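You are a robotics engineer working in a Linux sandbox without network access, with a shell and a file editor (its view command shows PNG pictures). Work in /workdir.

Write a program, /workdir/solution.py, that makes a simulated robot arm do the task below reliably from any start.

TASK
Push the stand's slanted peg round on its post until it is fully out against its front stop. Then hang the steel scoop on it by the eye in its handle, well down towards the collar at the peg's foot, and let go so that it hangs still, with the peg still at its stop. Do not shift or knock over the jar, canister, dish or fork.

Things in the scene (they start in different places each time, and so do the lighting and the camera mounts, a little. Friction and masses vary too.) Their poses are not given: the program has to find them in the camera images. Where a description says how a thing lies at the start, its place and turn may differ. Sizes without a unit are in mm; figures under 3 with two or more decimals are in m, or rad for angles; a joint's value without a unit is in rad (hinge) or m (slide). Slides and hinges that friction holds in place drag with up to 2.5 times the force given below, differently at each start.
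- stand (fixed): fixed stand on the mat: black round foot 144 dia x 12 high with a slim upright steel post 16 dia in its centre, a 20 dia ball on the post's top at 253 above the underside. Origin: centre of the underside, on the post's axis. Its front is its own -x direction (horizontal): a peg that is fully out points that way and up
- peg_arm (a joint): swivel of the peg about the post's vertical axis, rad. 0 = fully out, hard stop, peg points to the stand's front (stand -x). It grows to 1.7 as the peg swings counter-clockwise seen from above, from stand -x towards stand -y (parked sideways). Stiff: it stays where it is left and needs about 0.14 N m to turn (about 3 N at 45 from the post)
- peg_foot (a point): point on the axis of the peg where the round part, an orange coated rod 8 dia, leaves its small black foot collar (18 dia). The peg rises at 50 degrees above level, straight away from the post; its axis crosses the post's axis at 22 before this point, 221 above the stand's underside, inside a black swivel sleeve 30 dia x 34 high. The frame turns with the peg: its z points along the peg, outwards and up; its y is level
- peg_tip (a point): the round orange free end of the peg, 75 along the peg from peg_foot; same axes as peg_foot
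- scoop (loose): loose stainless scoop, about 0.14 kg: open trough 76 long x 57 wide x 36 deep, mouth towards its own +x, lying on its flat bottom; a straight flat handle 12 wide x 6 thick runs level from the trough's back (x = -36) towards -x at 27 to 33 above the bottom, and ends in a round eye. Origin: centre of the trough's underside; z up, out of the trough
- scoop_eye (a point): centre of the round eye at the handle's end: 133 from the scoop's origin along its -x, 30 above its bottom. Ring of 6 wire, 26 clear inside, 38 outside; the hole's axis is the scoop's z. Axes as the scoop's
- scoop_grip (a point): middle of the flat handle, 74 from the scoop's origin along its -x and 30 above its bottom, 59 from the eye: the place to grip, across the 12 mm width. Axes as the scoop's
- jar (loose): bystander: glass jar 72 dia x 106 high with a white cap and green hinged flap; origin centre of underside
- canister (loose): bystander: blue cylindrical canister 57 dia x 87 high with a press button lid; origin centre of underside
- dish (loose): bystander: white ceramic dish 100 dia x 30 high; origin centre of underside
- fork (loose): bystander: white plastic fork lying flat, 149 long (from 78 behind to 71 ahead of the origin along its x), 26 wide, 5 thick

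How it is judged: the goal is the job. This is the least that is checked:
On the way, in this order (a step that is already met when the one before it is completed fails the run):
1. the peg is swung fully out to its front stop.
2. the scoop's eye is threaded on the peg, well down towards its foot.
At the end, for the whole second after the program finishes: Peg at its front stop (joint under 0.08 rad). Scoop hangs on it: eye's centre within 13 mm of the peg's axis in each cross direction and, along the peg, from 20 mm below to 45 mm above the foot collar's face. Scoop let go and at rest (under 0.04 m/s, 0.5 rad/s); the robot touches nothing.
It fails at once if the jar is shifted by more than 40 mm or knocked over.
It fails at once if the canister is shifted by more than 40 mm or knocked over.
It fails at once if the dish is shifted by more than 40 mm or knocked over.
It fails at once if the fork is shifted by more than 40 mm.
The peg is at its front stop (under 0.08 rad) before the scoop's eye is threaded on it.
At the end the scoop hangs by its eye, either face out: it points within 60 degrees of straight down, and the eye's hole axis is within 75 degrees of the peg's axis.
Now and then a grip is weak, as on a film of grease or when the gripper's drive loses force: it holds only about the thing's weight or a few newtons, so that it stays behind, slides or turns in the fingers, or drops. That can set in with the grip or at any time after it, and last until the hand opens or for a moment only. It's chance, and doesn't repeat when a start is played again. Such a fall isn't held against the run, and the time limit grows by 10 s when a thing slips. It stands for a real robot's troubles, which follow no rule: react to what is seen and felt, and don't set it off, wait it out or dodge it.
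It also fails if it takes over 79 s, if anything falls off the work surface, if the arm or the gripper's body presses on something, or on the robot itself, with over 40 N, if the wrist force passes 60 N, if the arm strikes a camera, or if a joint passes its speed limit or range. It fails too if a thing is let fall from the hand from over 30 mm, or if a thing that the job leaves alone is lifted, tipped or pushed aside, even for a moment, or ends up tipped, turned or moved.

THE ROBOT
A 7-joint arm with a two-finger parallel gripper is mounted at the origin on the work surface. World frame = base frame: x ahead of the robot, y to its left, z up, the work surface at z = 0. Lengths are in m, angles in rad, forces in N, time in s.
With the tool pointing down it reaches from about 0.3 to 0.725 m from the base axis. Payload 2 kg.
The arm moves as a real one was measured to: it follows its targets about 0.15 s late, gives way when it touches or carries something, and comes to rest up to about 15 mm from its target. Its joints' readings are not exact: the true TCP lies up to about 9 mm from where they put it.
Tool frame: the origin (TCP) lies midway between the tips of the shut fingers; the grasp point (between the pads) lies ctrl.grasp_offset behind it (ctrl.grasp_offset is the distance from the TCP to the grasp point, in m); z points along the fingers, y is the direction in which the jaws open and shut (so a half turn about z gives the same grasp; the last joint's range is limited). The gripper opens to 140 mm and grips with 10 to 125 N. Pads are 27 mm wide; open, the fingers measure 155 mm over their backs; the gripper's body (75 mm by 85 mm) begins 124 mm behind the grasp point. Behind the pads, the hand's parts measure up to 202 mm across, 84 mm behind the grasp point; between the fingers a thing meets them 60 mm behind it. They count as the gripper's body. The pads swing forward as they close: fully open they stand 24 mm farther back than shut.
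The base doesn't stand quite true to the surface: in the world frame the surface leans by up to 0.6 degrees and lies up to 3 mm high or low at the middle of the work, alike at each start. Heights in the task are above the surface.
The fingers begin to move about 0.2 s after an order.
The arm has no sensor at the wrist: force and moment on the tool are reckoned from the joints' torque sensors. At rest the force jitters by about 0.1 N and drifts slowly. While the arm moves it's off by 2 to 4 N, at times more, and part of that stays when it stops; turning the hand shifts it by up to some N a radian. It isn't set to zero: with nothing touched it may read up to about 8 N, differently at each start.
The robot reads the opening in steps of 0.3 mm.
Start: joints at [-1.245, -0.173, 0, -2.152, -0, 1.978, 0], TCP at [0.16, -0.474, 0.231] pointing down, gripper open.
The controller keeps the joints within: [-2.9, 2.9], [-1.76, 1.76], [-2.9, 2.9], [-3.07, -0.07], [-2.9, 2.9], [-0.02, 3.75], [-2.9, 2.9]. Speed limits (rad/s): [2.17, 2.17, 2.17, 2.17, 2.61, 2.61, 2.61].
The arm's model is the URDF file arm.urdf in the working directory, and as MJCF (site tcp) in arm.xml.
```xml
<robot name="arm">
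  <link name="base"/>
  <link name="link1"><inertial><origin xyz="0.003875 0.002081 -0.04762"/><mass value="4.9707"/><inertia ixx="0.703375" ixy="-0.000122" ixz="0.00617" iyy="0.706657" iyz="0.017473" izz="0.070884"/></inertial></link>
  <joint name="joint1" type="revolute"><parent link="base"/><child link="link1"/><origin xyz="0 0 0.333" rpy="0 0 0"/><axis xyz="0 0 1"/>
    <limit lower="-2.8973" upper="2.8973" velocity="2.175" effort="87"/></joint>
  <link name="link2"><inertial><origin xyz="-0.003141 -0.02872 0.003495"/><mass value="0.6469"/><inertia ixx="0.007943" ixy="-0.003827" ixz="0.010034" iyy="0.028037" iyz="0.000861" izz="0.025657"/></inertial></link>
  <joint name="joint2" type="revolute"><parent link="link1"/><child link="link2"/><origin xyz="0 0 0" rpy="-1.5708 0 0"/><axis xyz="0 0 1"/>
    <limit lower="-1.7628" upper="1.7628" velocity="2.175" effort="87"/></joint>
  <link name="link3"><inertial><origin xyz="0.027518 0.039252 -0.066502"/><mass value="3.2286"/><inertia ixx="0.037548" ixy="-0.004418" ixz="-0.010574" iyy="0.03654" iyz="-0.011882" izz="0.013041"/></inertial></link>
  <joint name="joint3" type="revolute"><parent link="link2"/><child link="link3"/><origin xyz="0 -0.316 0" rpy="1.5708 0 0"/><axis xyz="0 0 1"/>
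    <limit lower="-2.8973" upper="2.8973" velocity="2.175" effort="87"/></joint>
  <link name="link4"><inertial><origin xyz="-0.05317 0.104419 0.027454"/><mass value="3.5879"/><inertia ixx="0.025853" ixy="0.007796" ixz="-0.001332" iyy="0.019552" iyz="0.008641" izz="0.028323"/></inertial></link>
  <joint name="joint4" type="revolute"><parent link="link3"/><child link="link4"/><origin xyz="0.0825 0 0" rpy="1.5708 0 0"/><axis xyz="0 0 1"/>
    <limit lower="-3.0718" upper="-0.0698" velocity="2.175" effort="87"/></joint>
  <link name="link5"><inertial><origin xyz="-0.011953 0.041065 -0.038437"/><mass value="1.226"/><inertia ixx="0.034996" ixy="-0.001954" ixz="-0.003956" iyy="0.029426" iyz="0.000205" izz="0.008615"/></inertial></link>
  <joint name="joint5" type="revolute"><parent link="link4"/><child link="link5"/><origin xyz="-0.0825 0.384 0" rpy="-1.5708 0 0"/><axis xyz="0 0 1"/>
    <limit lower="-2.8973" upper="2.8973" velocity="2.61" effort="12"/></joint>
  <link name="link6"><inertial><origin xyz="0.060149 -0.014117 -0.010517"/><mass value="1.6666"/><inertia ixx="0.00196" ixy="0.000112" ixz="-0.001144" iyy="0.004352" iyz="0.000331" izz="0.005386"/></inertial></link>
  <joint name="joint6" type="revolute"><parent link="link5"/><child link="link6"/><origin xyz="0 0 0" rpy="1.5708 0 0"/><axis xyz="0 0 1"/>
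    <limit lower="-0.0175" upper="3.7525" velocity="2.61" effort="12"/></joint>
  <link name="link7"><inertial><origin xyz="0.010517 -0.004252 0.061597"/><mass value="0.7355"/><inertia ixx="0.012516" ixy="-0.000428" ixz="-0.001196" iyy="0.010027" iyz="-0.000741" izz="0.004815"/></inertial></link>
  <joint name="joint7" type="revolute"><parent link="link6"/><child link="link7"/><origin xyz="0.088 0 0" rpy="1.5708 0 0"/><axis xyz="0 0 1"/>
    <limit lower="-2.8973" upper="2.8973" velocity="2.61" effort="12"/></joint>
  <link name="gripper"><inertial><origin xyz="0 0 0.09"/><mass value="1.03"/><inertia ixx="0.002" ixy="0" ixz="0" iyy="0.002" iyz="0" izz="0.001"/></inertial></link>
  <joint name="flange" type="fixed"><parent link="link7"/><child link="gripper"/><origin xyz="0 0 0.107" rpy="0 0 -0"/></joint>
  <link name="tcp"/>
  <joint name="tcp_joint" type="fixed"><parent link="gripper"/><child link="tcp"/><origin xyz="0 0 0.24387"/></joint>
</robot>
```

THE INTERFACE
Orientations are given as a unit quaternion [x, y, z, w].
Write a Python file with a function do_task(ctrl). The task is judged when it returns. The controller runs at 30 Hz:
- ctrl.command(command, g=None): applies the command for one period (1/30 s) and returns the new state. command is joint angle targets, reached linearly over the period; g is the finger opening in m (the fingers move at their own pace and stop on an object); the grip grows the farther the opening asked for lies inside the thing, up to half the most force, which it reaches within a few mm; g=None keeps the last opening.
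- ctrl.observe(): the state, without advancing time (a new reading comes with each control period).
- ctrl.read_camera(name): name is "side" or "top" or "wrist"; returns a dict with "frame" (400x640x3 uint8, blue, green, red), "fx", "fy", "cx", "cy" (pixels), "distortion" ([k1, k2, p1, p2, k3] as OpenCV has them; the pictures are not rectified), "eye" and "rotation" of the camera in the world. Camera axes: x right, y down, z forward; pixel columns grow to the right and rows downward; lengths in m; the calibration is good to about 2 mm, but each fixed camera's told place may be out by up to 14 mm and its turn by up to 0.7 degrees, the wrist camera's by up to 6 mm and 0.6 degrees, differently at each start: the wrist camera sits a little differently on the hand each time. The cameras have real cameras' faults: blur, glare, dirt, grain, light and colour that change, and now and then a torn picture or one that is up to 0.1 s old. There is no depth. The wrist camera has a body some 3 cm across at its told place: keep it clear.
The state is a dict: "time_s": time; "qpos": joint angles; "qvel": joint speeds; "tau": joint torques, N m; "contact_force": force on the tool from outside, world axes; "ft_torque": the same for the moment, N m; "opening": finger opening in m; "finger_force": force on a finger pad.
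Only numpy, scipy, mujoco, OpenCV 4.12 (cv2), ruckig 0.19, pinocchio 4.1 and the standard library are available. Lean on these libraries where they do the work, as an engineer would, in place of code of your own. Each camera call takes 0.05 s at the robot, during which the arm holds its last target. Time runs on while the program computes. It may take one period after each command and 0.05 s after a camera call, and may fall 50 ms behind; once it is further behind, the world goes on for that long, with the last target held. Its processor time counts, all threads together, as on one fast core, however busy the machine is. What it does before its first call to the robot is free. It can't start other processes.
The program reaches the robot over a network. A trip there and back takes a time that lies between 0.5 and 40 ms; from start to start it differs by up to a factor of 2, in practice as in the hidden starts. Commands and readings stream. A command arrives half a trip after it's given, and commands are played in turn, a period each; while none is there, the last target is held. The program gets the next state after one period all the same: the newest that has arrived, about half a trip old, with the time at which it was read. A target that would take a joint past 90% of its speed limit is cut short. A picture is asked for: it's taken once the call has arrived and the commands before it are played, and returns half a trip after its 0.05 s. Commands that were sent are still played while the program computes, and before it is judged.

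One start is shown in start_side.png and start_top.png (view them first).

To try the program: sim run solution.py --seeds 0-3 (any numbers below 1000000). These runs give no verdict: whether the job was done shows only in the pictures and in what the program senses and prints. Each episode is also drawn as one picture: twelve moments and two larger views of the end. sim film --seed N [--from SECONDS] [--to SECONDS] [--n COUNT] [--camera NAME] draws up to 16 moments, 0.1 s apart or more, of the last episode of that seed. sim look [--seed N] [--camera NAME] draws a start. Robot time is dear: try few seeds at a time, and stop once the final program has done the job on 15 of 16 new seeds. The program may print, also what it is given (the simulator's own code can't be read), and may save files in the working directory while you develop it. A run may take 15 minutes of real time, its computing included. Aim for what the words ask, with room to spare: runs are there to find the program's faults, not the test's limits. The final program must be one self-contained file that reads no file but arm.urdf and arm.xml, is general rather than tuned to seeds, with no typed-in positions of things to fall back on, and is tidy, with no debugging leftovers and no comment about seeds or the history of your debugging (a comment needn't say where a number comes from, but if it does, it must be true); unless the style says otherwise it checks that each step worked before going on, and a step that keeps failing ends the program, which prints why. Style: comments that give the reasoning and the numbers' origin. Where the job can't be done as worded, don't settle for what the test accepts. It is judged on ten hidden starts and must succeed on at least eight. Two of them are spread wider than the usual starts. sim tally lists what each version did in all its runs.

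View /workdir/start_side.png

View /workdir/start_top.png

```bash
cd /workdir; ls -la; cat arm.xml; sim --help; nproc; python3 -V
```

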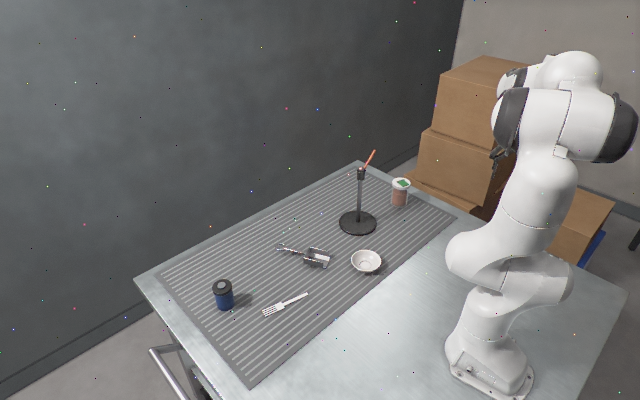

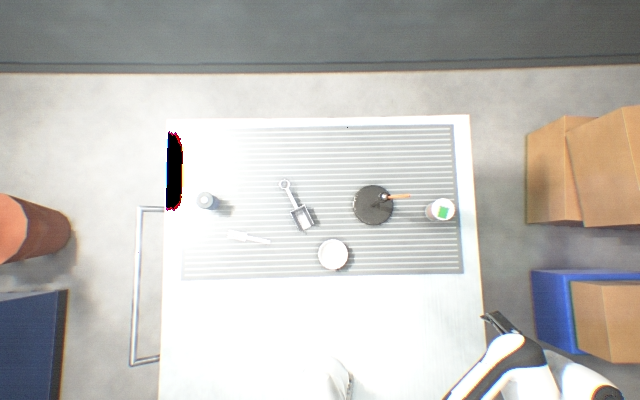

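```text
total 632
drwxr-xr-x  3 agent agent   4096 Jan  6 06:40 .
drwxr-xr-x 23 root  root    4096 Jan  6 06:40 ..
-rw-r--r--  1 agent agent   3564 Jan  1  1970 arm.urdf
-rw-r--r--  1 agent agent   2536 Jan  1  1970 arm.xml
drwxr-xr-x  2 agent agent   4096 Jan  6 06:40 pics
-rw-r--r--  1 agent agent 342588 Jan  1  1970 start_side.png
-rw-r--r--  1 agent agent 279663 Jan  1  1970 start_top.png
<mujoco model="arm">
  <compiler angle="radian" eulerseq="XYZ"/>
  <worldbody>
    <body name="link1" pos="0 0 0.333" euler="0 0 0">
      <joint name="joint1" axis="0 0 1" range="-2.8973 2.8973" armature="0.178"/>
      <inertial pos="0.003875 0.002081 -0.04762" mass="4.9707" fullinertia="0.703375 0.706657 0.070884 -0.000122 0.00617 0.017473"/>
      <body name="link2" pos="0 0 0" euler="-1.5708 0 0">
        <joint name="joint2" axis="0 0 1" range="-1.7628 1.7628" armature="0.224"/>
        <inertial pos="-0.003141 -0.02872 0.003495" mass="0.6469" fullinertia="0.007943 0.028037 0.025657 -0.003827 0.010034 0.000861"/>
        <body name="link3" pos="0 -0.316 0" euler="1.5708 0 0">
          <joint name="joint3" axis="0 0 1" range="-2.8973 2.8973" armature="0.163"/>
          <inertial pos="0.027518 0.039252 -0.066502" mass="3.2286" fullinertia="0.037548 0.03654 0.013041 -0.004418 -0.010574 -0.011882"/>
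          <body name="link4" pos="0.0825 0 0" euler="1.5708 0 0">
            <joint name="joint4" axis="0 0 1" range="-3.0718 -0.0698" armature="0.0147"/>
            <inertial pos="-0.05317 0.104419 0.027454" mass="3.5879" fullinertia="0.025853 0.019552 0.028323 0.007796 -0.001332 0.008641"/>
            <body name="link5" pos="-0.0825 0.384 0" euler="-1.5708 0 0">
              <joint name="joint5" axis="0 0 1" range="-2.8973 2.8973" armature="0.0793"/>
              <inertial pos="-0.011953 0.041065 -0.038437" mass="1.226" fullinertia="0.034996 0.029426 0.008615 -0.001954 -0.003956 0.000205"/>
              <body name="link6" pos="0 0 0" euler="1.5708 0 0">
                <joint name="joint6" axis="0 0 1" range="-0.0175 3.7525" armature="0.0414"/>
                <inertial pos="0.060149 -0.014117 -0.010517" mass="1.6666" fullinertia="0.00196 0.004352 0.005386 0.000112 -0.001144 0.000331"/>
                <body name="link7" pos="0.088 0 0" euler="1.5708 0 0">
                  <joint name="joint7" axis="0 0 1" range="-2.8973 2.8973" armature="0.0268"/>
                  <inertial pos="0.010517 -0.004252 0.061597" mass="0.7355" fullinertia="0.012516 0.010027 0.004815 -0.000428 -0.001196 -0.000741"/>
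                  <body name="gripper" pos="0 0 0.107" euler="0 0 -0">
                    <inertial pos="0 0 0.090" mass="1.03" diaginertia="0.002 0.002 0.001"/>
                    <site name="tcp" pos="0 0 0.24387"/>
                  </body>
                </body>
              </body>
            </body>
          </body>
        </body>
      </body>
    </body>
  </worldbody>
</mujoco>usage: sim [-h] {run,look,film,tally} ...

positional arguments:
  {run,look,film,tally}

options:
  -h, --help            show this help message and exit
4
Python 3.13.15
```

```bash
cd /workdir; sim run --help; sim look --help; sim film --help; sim tally --help; ls pics; for s in 1 2 3 4 5 6; do sim look --seed $s; done; ls pics
```

```text
usage: sim run [-h] [--seeds SEEDS] [--film] program

positional arguments:
  program

options:
  -h, --help     show this help message and exit
  --seeds SEEDS
  --film
usage: sim look [-h] [--seed SEED] [--camera CAMERA]

options:
  -h, --help       show this help message and exit
  --seed SEED
  --camera CAMERA
usage: sim film [-h] [--seed SEED] [--from START] [--to STOP] [--n N]
                [--camera CAMERA]

options:
  -h, --help       show this help message and exit
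  --seed SEED
  --from START
  --to STOP
  --n N
  --camera CAMERA
usage: sim tally [-h] [program]

positional arguments:
  program

options:
  -h, --help  show this help message and exit
picture: /workdir/pics/look_1.png
picture: /workdir/pics/look_2.png
picture: /workdir/pics/look_3.png
picture: /workdir/pics/look_4.png
picture: /workdir/pics/look_5.png
picture: /workdir/pics/look_6.png
look_1.png
look_2.png
look_3.png
look_4.png
look_5.png
look_6.png
```

```bash
cd /workdir; python3 -c "
import cv2,numpy as np
I=[cv2.imread(f'pics/look_{i}.png') for i in range(1,7)]
print(I[0].shape)
cv2.imwrite('m.png',np.vstack([np.hstack(I[i:i+2]) for i in (0,2,4)]))
"; for s in 1 2 3 4 5 6; do sim look --seed $s --camera top; done; ls pics
```

View /workdir/m.png

```text
(400, 640, 3)
picture: /workdir/pics/look_7.png
picture: /workdir/pics/look_8.png
picture: /workdir/pics/look_9.png
picture: /workdir/pics/look_10.png
picture: /workdir/pics/look_11.png
picture: /workdir/pics/look_12.png
look_1.png
look_10.png
look_11.png
look_12.png
look_2.png
look_3.png
look_4.png
look_5.png
look_6.png
look_7.png
look_8.png
look_9.png
```

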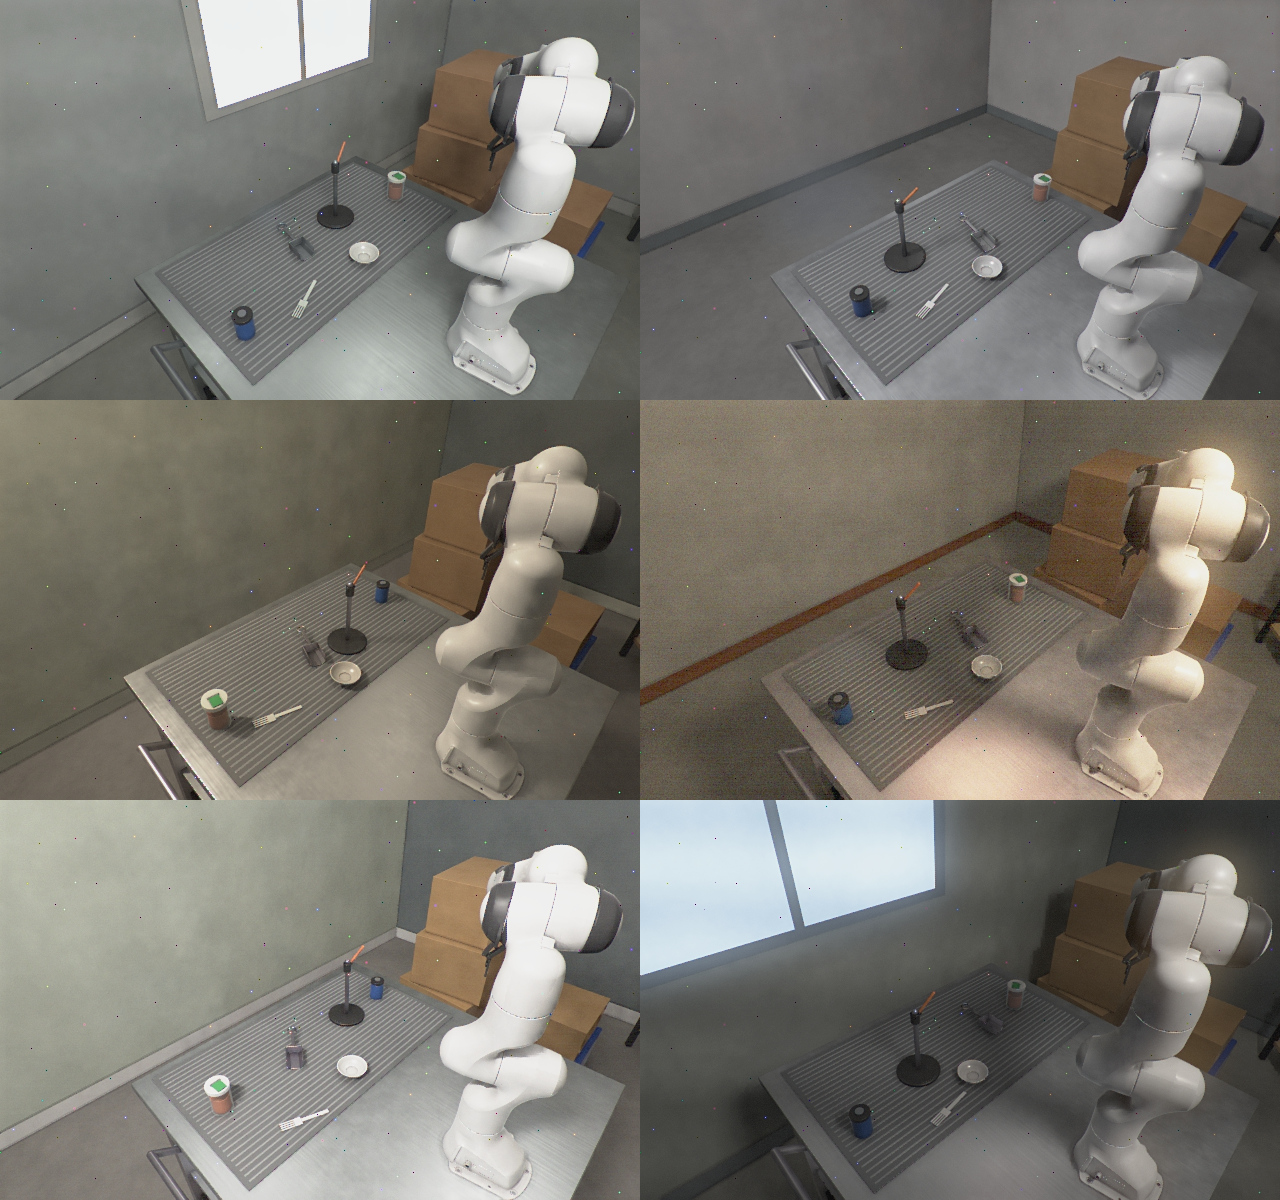

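```bash
cd /workdir; python3 -c "
import cv2,numpy as np
I=[cv2.resize(cv2.imread(f'pics/look_{i}.png')[90:310,150:500],None,fx=2.2,fy=2.2,interpolation=cv2.INTER_CUBIC) for i in range(7,13)]
cv2.imwrite('m.png',np.vstack([np.hstack(I[i:i+2]) for i in (0,2,4)]))
"; sim look --seed 1 --camera wrist
```

View /workdir/m.png

View /workdir/pics/look_13.png

```text
picture: /workdir/pics/look_13.png
```

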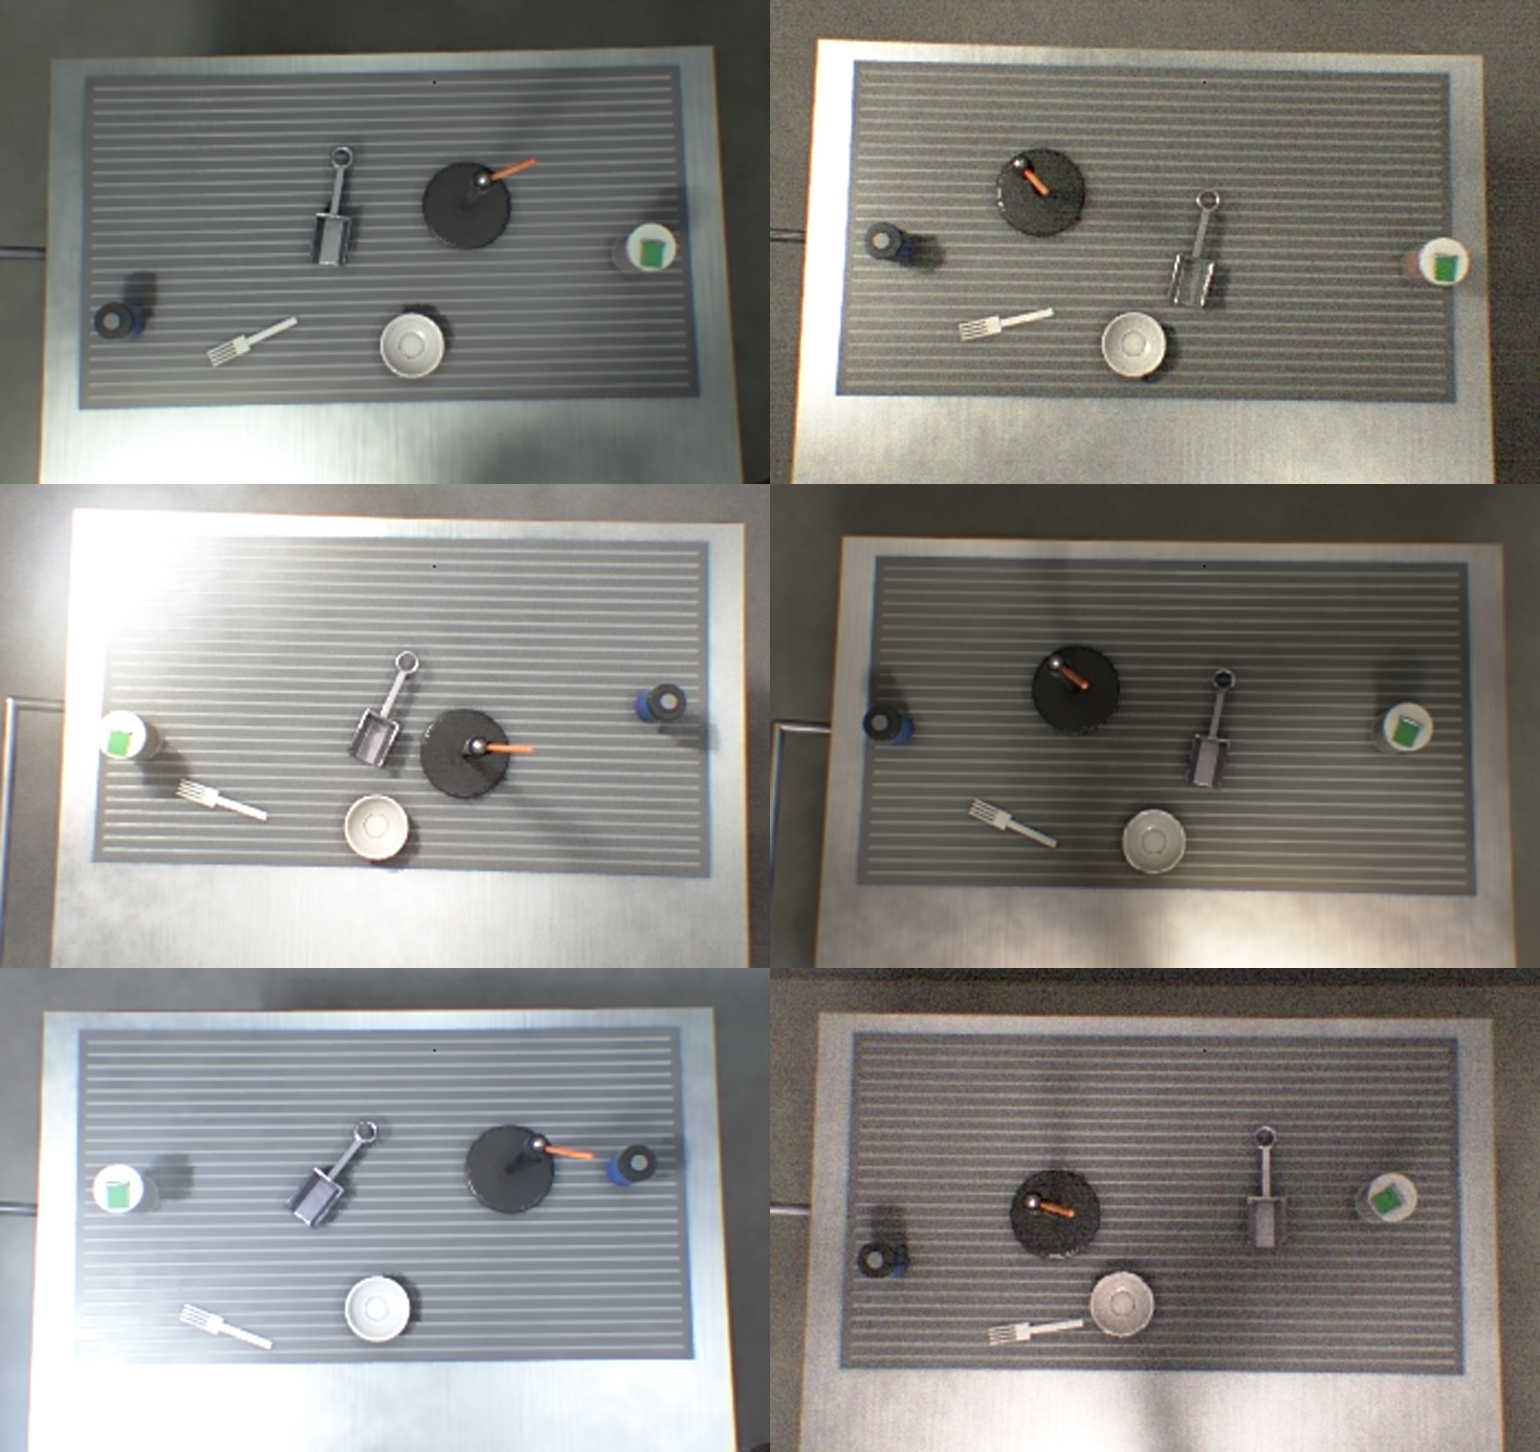

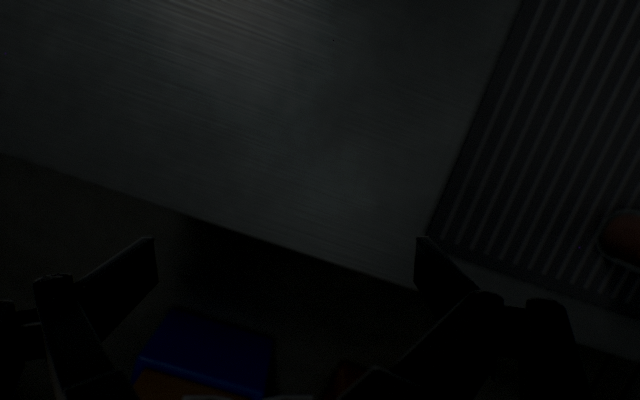

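```bash
cd /workdir; mkdir -p d; cat > p0.py <<'E'
import numpy as np, mujoco, cv2, pickle, time, os
np.set_printoptions(precision=4,suppress=True)
m=mujoco.MjModel.from_xml_path('arm.xml'); d=mujoco.MjData(m)
def fk(q):
    d.qpos[:]=q; mujoco.mj_kinematics(m,d); return d.site_xpos[0].copy(), d.site_xmat[0].reshape(3,3).copy()
def do_task(ctrl):
    s=ctrl.observe(); print(s, ctrl.grasp_offset, [a for a in dir(ctrl) if a[0]!='_'])
    p,R=fk(s['qpos']); print(p,R)
    for n in ('side','top','wrist'):
        c=ctrl.read_camera(n); print(n,{k:v for k,v in c.items() if k!='frame'})
    from scipy.spatial.transform import Rotation as Ro
    r=np.array(c['rotation']); r=Ro.from_quat(r).as_matrix() if r.size==4 else r
    print(R.T@(np.array(c['eye'])-p), R.T@r)
E
sim run p0.py --seeds 1
```

```text
seed 1: ran (1.5 s)
  peaks (forces smoothed over 0.04 s; joint_speed as a share of its limit): {'wrist_N': 0.04, 'joint_speed': 0.0}
  printed:
    {'time_s': 0.0, 'qpos': array([-1.245 , -0.1741,  0.0001, -2.1537,  0.    ,  1.9784, -0.    ]), 'qvel': array([-0.0029, -0.0003,  0.0038,  0.0026,  0.0018,  0.0025,  0.0017]), 'tau': array([  0.7074, -26.2014,   0.5432,  24.0194,   0.7415,   2.4272,
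             0.0125]), 'contact_force': array([-0.44  , -2.744 , -0.5256]), 'ft_torque': array([-0.0244,  0.0045, -0.0462]), 'finger_force': 0.0, 'opening': 0.139911} 0.0188 ['MotionError', 'command', 'grasp_offset', 'observe', 'read_camera']
    [ 0.1598 -0.473   0.2306] [[ 0.3201 -0.9474 -0.0004]
     [-0.9474 -0.3201  0.0011]
     [-0.0012 -0.     -1.    ]]
    side {'fx': 385.01666666666665, 'fy': 385.1333333333334, 'cx': 322.5444444444445, 'cy': 201.2722222222222, 'distortion': array([ 0.0059, -0.0444, -0.0001, -0.0001,  0.03  ]), 'eye': array([-0.1508,  0.6979,  0.9316]), 'rotation': array([-0.339 ,  0.8275, -0.4109,  0.1775])}
    top {'fx': 377.7, 'fy': 377.7, 'cx': 326.7, 'cy': 198.5, 'distortion': array([0.0532, 0.    , 0.    , 0.    , 0.    ]), 'eye': array([0.4374, 0.0033, 1.3426]), 'rotation': array([-0.6989,  0.7133, -0.034 ,  0.0406])}
    wrist {'fx': 388.57, 'fy': 388.52, 'cx': 314.81, 'cy': 204.15, 'distortion': array([-0.0498,  0.0519, -0.0003,  0.0008, -0.0152]), 'eye': array([ 0.1495, -0.4012,  0.4554]), 'rotation': array([0.981 , 0.1612, 0.0171, 0.1065])}
    [-0.0716 -0.0132 -0.2247] [[ 0.0002  0.9765  0.2156]
     [-1.      0.      0.0008]
     [ 0.0008 -0.2156  0.9765]]
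1 run
```

```bash
cd /workdir; cat > p1.py <<'E'
import numpy as np, mujoco, cv2, pickle, time, os, glob
from scipy.spatial.transform import Rotation as Ro
np.set_printoptions(precision=4,suppress=True,linewidth=200)
m=mujoco.MjModel.from_xml_path('arm.xml'); d=mujoco.MjData(m)
def fk(q):
    d.qpos[:]=q; mujoco.mj_kinematics(m,d); return d.site_xpos[0].copy(), d.site_xmat[0].reshape(3,3).copy()
def ik(p,R,q):
    q=q.copy()
    for i in range(100):
        a,b=fk(q); mujoco.mj_comPos(m,d); J=np.zeros((6,7)); mujoco.mj_jacSite(m,d,J[:3],J[3:],0)
        e=np.r_[p-a,Ro.from_matrix(R@b.T).as_rotvec()]
        q+=np.clip(J.T@np.linalg.solve(J@J.T+1e-4*np.eye(6),e),-.2,.2)
    return q
def down(yaw,tilt=0): return Ro.from_euler('ZYX',[yaw,-tilt,np.pi]).as_matrix()
def do_task(ctrl):
    L=[];S=[]
    def snap(n,tag):
        c=ctrl.read_camera(n); c['name']=n;c['tag']=tag;c['s']=ctrl.observe(); L.append(c)
    for i in range(3):
        snap('top',0);snap('side',0)
    snap('wrist',0)
    q=ctrl.observe()['qpos'].copy()
    def mv(q1,T,g=None):
        nonlocal q
        n=int(T*30)
        for i in range(1,n+1):
            u=i/n; t=q+(q1-q)*(10*u**3-15*u**4+6*u**5); S.append((t,ctrl.command(t,g)))
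        q=q1
    mv(ik(np.array([.25,-.42,.38]),down(-1.0),q),0.8,0.04)
    mv(ik(np.array([.5,0,.38]),down(0),q),1.5)
    mv(q,.5)
    for i in range(3):snap('wrist',1)
    p,R=fk(ctrl.observe()['qpos']);c=L[-1]
    print(p,R.T@(c['eye']-p),Ro.from_matrix(R.T@Ro.from_quat(c['rotation']).as_matrix()).as_rotvec())
    p,R=fk(L[6]['s']['qpos']);c=L[6]
    print(p,R.T@(c['eye']-p),Ro.from_matrix(R.T@Ro.from_quat(c['rotation']).as_matrix()).as_rotvec())
    pickle.dump((L,S),open('d/a_%.3f.pkl'%L[0]['eye'][0].__mul__(1000),'wb')); print(L[0]['eye'][0]*1000)
E
sim run p1.py --seeds 1-8; ls d
```

```text
seed 1: ran (4.77 s)
  peaks (forces smoothed over 0.04 s; joint_speed as a share of its limit): {'wrist_N': 3.65, 'joint_speed': 0.37}
  printed:
    [ 0.5051 -0.0038  0.376 ] [-0.0716 -0.0132 -0.2247] [-0.1712  0.17   -1.5639]
    [ 0.1598 -0.473   0.2306] [-0.0716 -0.0132 -0.2247] [-0.1713  0.17   -1.5639]
    437.4260259199286
seed 2: ran (4.79 s)
  peaks (forces smoothed over 0.04 s; joint_speed as a share of its limit): {'wrist_N': 3.67, 'joint_speed': 0.37}
  printed:
    [ 0.5051 -0.0038  0.376 ] [-0.0716 -0.0132 -0.2247] [-0.1712  0.17   -1.5639]
    [ 0.1598 -0.473   0.2306] [-0.0716 -0.0132 -0.2247] [-0.1712  0.17   -1.5639]
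    455.89898202651136
seed 3: ran (4.85 s)
  peaks (forces smoothed over 0.04 s; joint_speed as a share of its limit): {'wrist_N': 3.66, 'joint_speed': 0.37}
  printed:
    [ 0.505  -0.0038  0.376 ] [-0.0716 -0.0132 -0.2247] [-0.1712  0.17   -1.5639]
    [ 0.1598 -0.473   0.2306] [-0.0716 -0.0132 -0.2247] [-0.1712  0.17   -1.564 ]
    467.99609390835246
seed 4: ran (4.83 s, 0.06 s of it while the program computed)
  peaks (forces smoothed over 0.04 s; joint_speed as a share of its limit): {'wrist_N': 3.66, 'joint_speed': 0.37}
  printed:
    [ 0.5051 -0.0039  0.376 ] [-0.0716 -0.0132 -0.2247] [-0.1712  0.17   -1.5639]
    [ 0.1598 -0.473   0.2306] [-0.0716 -0.0132 -0.2247] [-0.1712  0.17   -1.564 ]
    440.1223911167598
seed 5: ran (4.73 s)
  peaks (forces smoothed over 0.04 s; joint_speed as a share of its limit): {'wrist_N': 3.65, 'joint_speed': 0.37}
  printed:
    [ 0.5051 -0.0038  0.376 ] [-0.0716 -0.0132 -0.2247] [-0.1712  0.17   -1.5639]
    [ 0.1598 -0.473   0.2306] [-0.0716 -0.0132 -0.2247] [-0.1712  0.17   -1.5639]
    451.5116440315067
seed 6: ran (4.83 s, 0.07 s of it while the program computed)
  peaks (forces smoothed over 0.04 s; joint_speed as a share of its limit): {'wrist_N': 3.66, 'joint_speed': 0.37}
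  printed:
    [ 0.505  -0.0038  0.376 ] [-0.0716 -0.0132 -0.2247] [-0.1712  0.17   -1.5639]
    [ 0.1598 -0.473   0.2306] [-0.0716 -0.0132 -0.2247] [-0.1712  0.17   -1.5639]
    475.158020681717
seed 7: ran (4.75 s)
  peaks (forces smoothed over 0.04 s; joint_speed as a share of its limit): {'wrist_N': 3.66, 'joint_speed': 0.37}
  printed:
    [ 0.5051 -0.0038  0.376 ] [-0.0716 -0.0132 -0.2247] [-0.1712  0.17   -1.5639]
    [ 0.1598 -0.473   0.2306] [-0.0716 -0.0132 -0.2247] [-0.1712  0.17   -1.5639]
    432.1813166270409
seed 8: ran (4.8 s)
  peaks (forces smoothed over 0.04 s; joint_speed as a share of its limit): {'wrist_N': 3.67, 'joint_speed': 0.37}
  printed:
    [ 0.505  -0.0038  0.376 ] [-0.0716 -0.0132 -0.2247] [-0.1712  0.17   -1.5639]
    [ 0.1598 -0.473   0.2306] [-0.0716 -0.0132 -0.2247] [-0.1712  0.17   -1.564 ]
    473.3614154071687
seed 1 drawn, picture: /workdir/pics/film_9_1.png
seed 2 drawn, picture: /workdir/pics/film_9_2.png
seed 3 drawn, picture: /workdir/pics/film_9_3.png
seed 4 drawn, picture: /workdir/pics/film_9_4.png
seed 5 drawn, picture: /workdir/pics/film_9_5.png
seed 6 drawn, picture: /workdir/pics/film_9_6.png
seed 7 drawn, picture: /workdir/pics/film_9_7.png
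seed 8 drawn, picture: /workdir/pics/film_9_8.png
8 run
a_432.181.pkl
a_437.426.pkl
a_440.122.pkl
a_451.512.pkl
a_455.899.pkl
a_467.996.pkl
a_473.361.pkl
a_475.158.pkl
```

```bash
cd /workdir/d; i=1; for f in 437.426 455.899 467.996 440.122 451.512 475.158 432.181 473.361; do mv a_$f.pkl a$i.pkl; i=$((i+1)); done; cd ..; python3 -c "
import cv2,numpy as np,pickle
I=[pickle.load(open(f'd/a{i}.pkl','rb'))[0][-1]['frame'] for i in range(1,9)]
cv2.imwrite('m.png',np.vstack([np.hstack(I[i:i+2]) for i in (0,2,4,6)]))
"
```

View /workdir/m.png

View /workdir/pics/film_9_3.png

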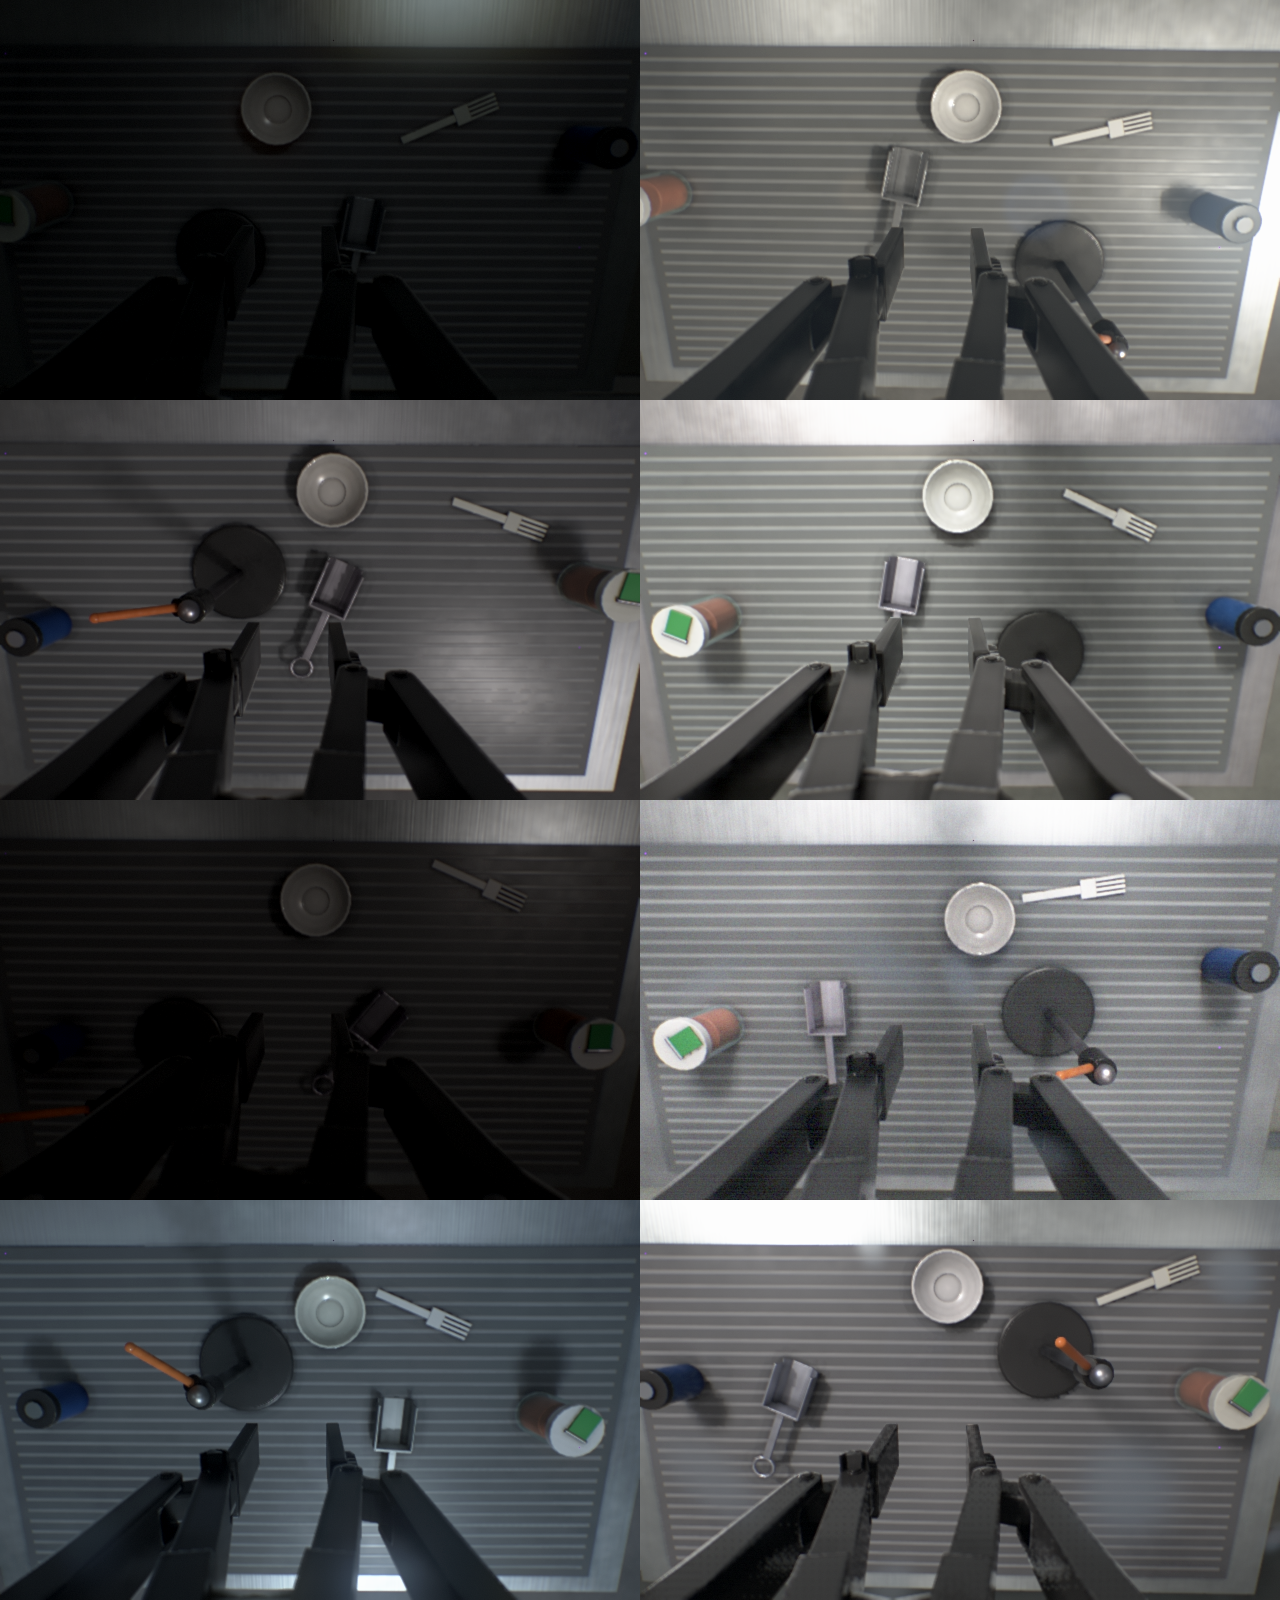

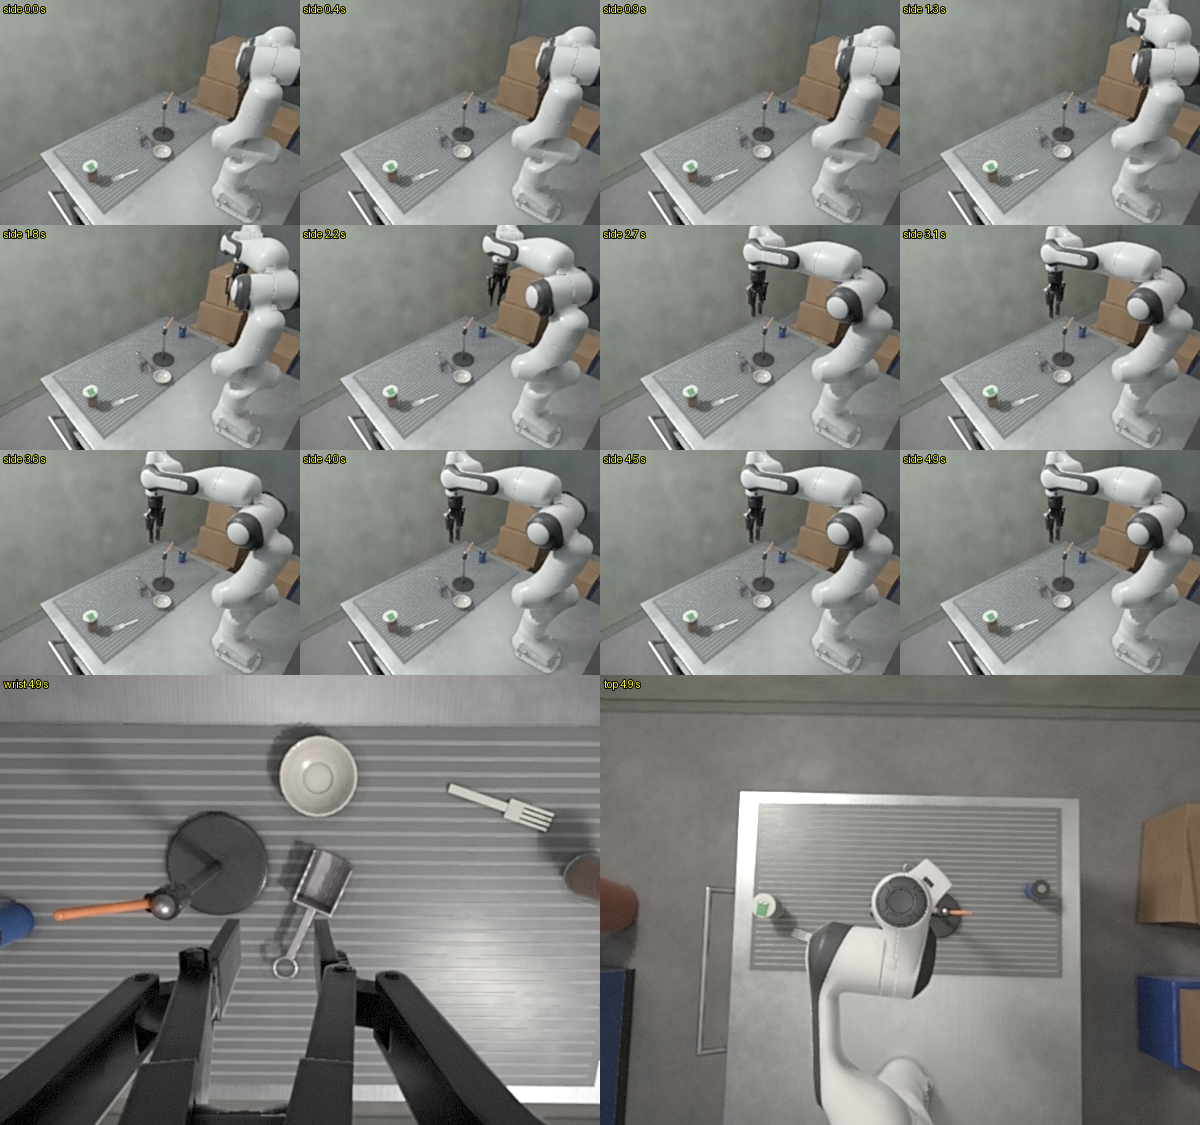

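```bash
cd /workdir; cat > v.py <<'E'
import cv2,numpy as np,pickle
from p1 import fk
I=[]
for i in (1,5):
    L,S=pickle.load(open(f'd/a{i}.pkl','rb'))
    f=L[-1]['frame']; print([round(c['frame'].mean(),1) for c in L], np.percentile(f,[1,10,50,90,99]))
    g=np.mean([c['frame'] for c in L[-3:]],0)
    I.append(np.hstack([np.uint8(np.clip((f/40.)**.7*255,0,255)),np.uint8(np.clip((g/40.)**.7*255,0,255))]))
cv2.imwrite('m.png',cv2.resize(np.vstack(I),None,fx=1.3,fy=1.3))
for t,s in S[::3]: print(round(s['time_s'],3),(fk(s['qpos'])[0]-fk(t)[0])*1000,s['qpos']-t,s['contact_force'],s['opening'])
for i in range(1,9):
    L,S=pickle.load(open(f'd/a{i}.pkl','rb')); print([round(c['s']['time_s'],3) for c in L],S[-1][1]['contact_force'])
E
python3 v.py
```

View /workdir/m.png

```text
[np.float64(93.3), np.float64(127.1), np.float64(93.3), np.float64(127.5), np.float64(93.3), np.float64(127.8), np.float64(13.5), np.float64(16.3), np.float64(16.1), np.float64(16.0)] [ 0.  0. 13. 31. 98.]
[np.float64(140.2), np.float64(148.5), np.float64(140.2), np.float64(147.0), np.float64(140.2), np.float64(152.0), np.float64(11.5), np.float64(18.8), np.float64(18.8), np.float64(19.1)] [  0.   0.  14.  39. 130.]
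0.467 [-0.053  -0.0053 -0.103 ] [-0.0001  0.     -0.0001 -0.0002  0.      0.0003  0.    ] [-0.677  -1.2875 -0.515 ] 0.139911
0.567 [-3.6148 -0.5715 -5.2964] [-0.0035  0.0014 -0.0034 -0.0122 -0.0007  0.0134  0.0018] [-0.6971 -0.9911 -0.6105] 0.139911
0.667 [-14.8274  -3.2373 -22.5024] [-0.0152  0.0057 -0.0137 -0.052  -0.0031  0.0578  0.0078] [-1.5628 -2.6606 -1.4445] 0.13772
0.767 [-27.8885 -11.8777 -46.3919] [-0.0314  0.013  -0.0253 -0.1072 -0.007   0.128   0.0177] [-2.543  -2.7474 -3.3623] 0.11361900000000001
0.867 [-33.8876 -23.3265 -62.4356] [-0.041   0.0188 -0.0317 -0.1436 -0.0118  0.1785  0.0294] [-3.1312 -2.3095 -4.59  ] 0.088579
0.967 [-29.1741 -31.1398 -61.1623] [-0.039   0.0156 -0.0286 -0.146  -0.0161  0.1867  0.0402] [-0.5616 -4.4266 -0.2805] 0.063539
1.067 [-17.4235 -29.0671 -43.8264] [-0.027   0.0033 -0.0171 -0.1173 -0.0183  0.154   0.0476] [ 0.4961 -3.061   0.4298] 0.040690000000000004
1.167 [ -5.553  -17.7981 -19.5886] [-0.011  -0.0123 -0.0024 -0.0726 -0.0185  0.098   0.0496] [ 1.9201 -1.3631 -0.6475] 0.040064
1.267 [ 0.7148 -6.84   -1.4072] [ 0.0005 -0.0226  0.0073 -0.0356 -0.0185  0.0496  0.043 ] [-0.1606  1.4589  0.8985] 0.040064
1.367 [-2.1836 -5.0355  2.5243] [ 0.0001 -0.0231  0.0047 -0.0245 -0.0192  0.032   0.0335] [ 0.034  -2.8251 -1.2125] 0.040064
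1.467 [-13.0454 -10.6154  -0.2609] [-0.0091 -0.0184 -0.0091 -0.0254 -0.0219  0.0294  0.0277] [-0.3595 -3.5423  0.1234] 0.040064
1.567 [-29.891  -22.0036  -3.5821] [-0.0265 -0.0127 -0.0316 -0.0272 -0.024   0.0299  0.0245] [-3.8214 -4.6034 -0.5336] 0.040064
1.667 [-46.0276 -35.7168  -5.4948] [-0.045  -0.0101 -0.0559 -0.0298 -0.0243  0.0307  0.0262] [-3.1327 -4.1517 -1.5861] 0.040064
1.767 [-55.6847 -50.5396  -5.6981] [-0.0589 -0.0084 -0.0757 -0.0303 -0.0248  0.0318  0.0322] [-0.8984 -5.3775  0.0693] 0.040064
1.867 [-57.9906 -65.2761  -5.2516] [-0.0678 -0.0065 -0.0896 -0.0296 -0.0263  0.0331  0.0392] [-0.6033 -4.2048 -2.0826] 0.040064
1.967 [-53.554  -77.9016  -4.6964] [-0.0723 -0.0044 -0.0977 -0.0287 -0.0279  0.0344  0.0468] [-1.0884 -4.637  -0.6291] 0.040064
2.067 [-43.5121 -85.635   -4.0795] [-0.0721 -0.0022 -0.0992 -0.0273 -0.0289  0.0352  0.0545] [ 1.0228 -3.983  -0.6343] 0.040064
2.167 [-30.1016 -86.0536  -3.461 ] [-0.0669 -0.0002 -0.0934 -0.0251 -0.0291  0.0351  0.0618] [-0.1118 -2.706   1.3967] 0.040064
2.267 [-16.5432 -78.4232  -2.9794] [-0.0567  0.0016 -0.0808 -0.0222 -0.0288  0.0342  0.0681] [ 1.733  -3.3931  0.0214] 0.040064
2.367 [ -5.6889 -64.0363  -2.8568] [-0.0426  0.003  -0.063  -0.019  -0.0282  0.0327  0.0731] [-0.4751 -2.9413  0.822 ] 0.040064
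2.467 [  1.1484 -45.732   -3.0815] [-0.0265  0.0038 -0.0424 -0.016  -0.027   0.0308  0.0733] [-0.8943 -1.3777  0.5504] 0.040064
2.567 [  4.2485 -27.1267  -3.4782] [-0.0113  0.0034 -0.022  -0.0139 -0.0252  0.029   0.0662] [-0.7394 -2.77   -1.2945] 0.040064
2.667 [  5.0562 -11.9815  -3.8159] [ 0.0004  0.0021 -0.0052 -0.0127 -0.0231  0.0274  0.0548] [ 0.9292 -3.2457 -0.4667] 0.040064
2.767 [ 5.1713 -4.0291 -4.0176] [ 0.006   0.0015  0.0039 -0.0119 -0.0218  0.0265  0.0423] [-1.4099 -3.8971 -1.3225] 0.040064
2.867 [ 5.0976 -3.5556 -4.0389] [ 0.0062  0.0015  0.0043 -0.0118 -0.0213  0.0262  0.0315] [-1.9786 -4.2908 -0.3183] 0.040064
2.967 [ 5.0647 -3.8485 -4.0066] [ 0.0062  0.0015  0.0037 -0.0118 -0.0213  0.0261  0.0261] [-0.5451 -3.9279 -0.4122] 0.040064
3.067 [ 5.055  -3.8519 -4.0024] [ 0.0062  0.0015  0.0037 -0.0118 -0.0213  0.026   0.0241] [-0.6694 -4.2232 -0.8097] 0.040064
3.167 [ 5.0514 -3.8346 -4.0048] [ 0.0062  0.0015  0.0038 -0.0118 -0.0213  0.026   0.0233] [-1.0773 -4.2077 -0.6288] 0.040064
[0.058, 0.125, 0.192, 0.258, 0.325, 0.392, 0.458, 3.325, 3.392, 3.458] [ 0.7396  3.0487 -0.3733]
[0.058, 0.133, 0.2, 0.267, 0.342, 0.408, 0.475, 3.342, 3.417, 3.483] [-0.0311 -0.1608 -3.4729]
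[0.067, 0.142, 0.217, 0.292, 0.367, 0.442, 0.517, 3.392, 3.467, 3.542] [ 0.3855 -1.1628 -0.0769]
[0.058, 0.125, 0.192, 0.258, 0.325, 0.392, 0.458, 3.325, 3.392, 3.458] [ 1.6877 -2.4244  0.1138]
[0.058, 0.117, 0.183, 0.242, 0.308, 0.375, 0.433, 3.3, 3.358, 3.425] [-0.7754 -4.4689 -0.6323]
[0.058, 0.125, 0.192, 0.258, 0.325, 0.392, 0.458, 3.325, 3.392, 3.458] [-2.6915  0.2564  0.1158]
[0.058, 0.125, 0.183, 0.25, 0.317, 0.383, 0.442, 3.308, 3.375, 3.442] [-0.8248 -0.4121  0.2054]
[0.058, 0.133, 0.2, 0.275, 0.342, 0.408, 0.483, 3.35, 3.425, 3.492] [ 6.1546 -0.9388  1.3651]
```

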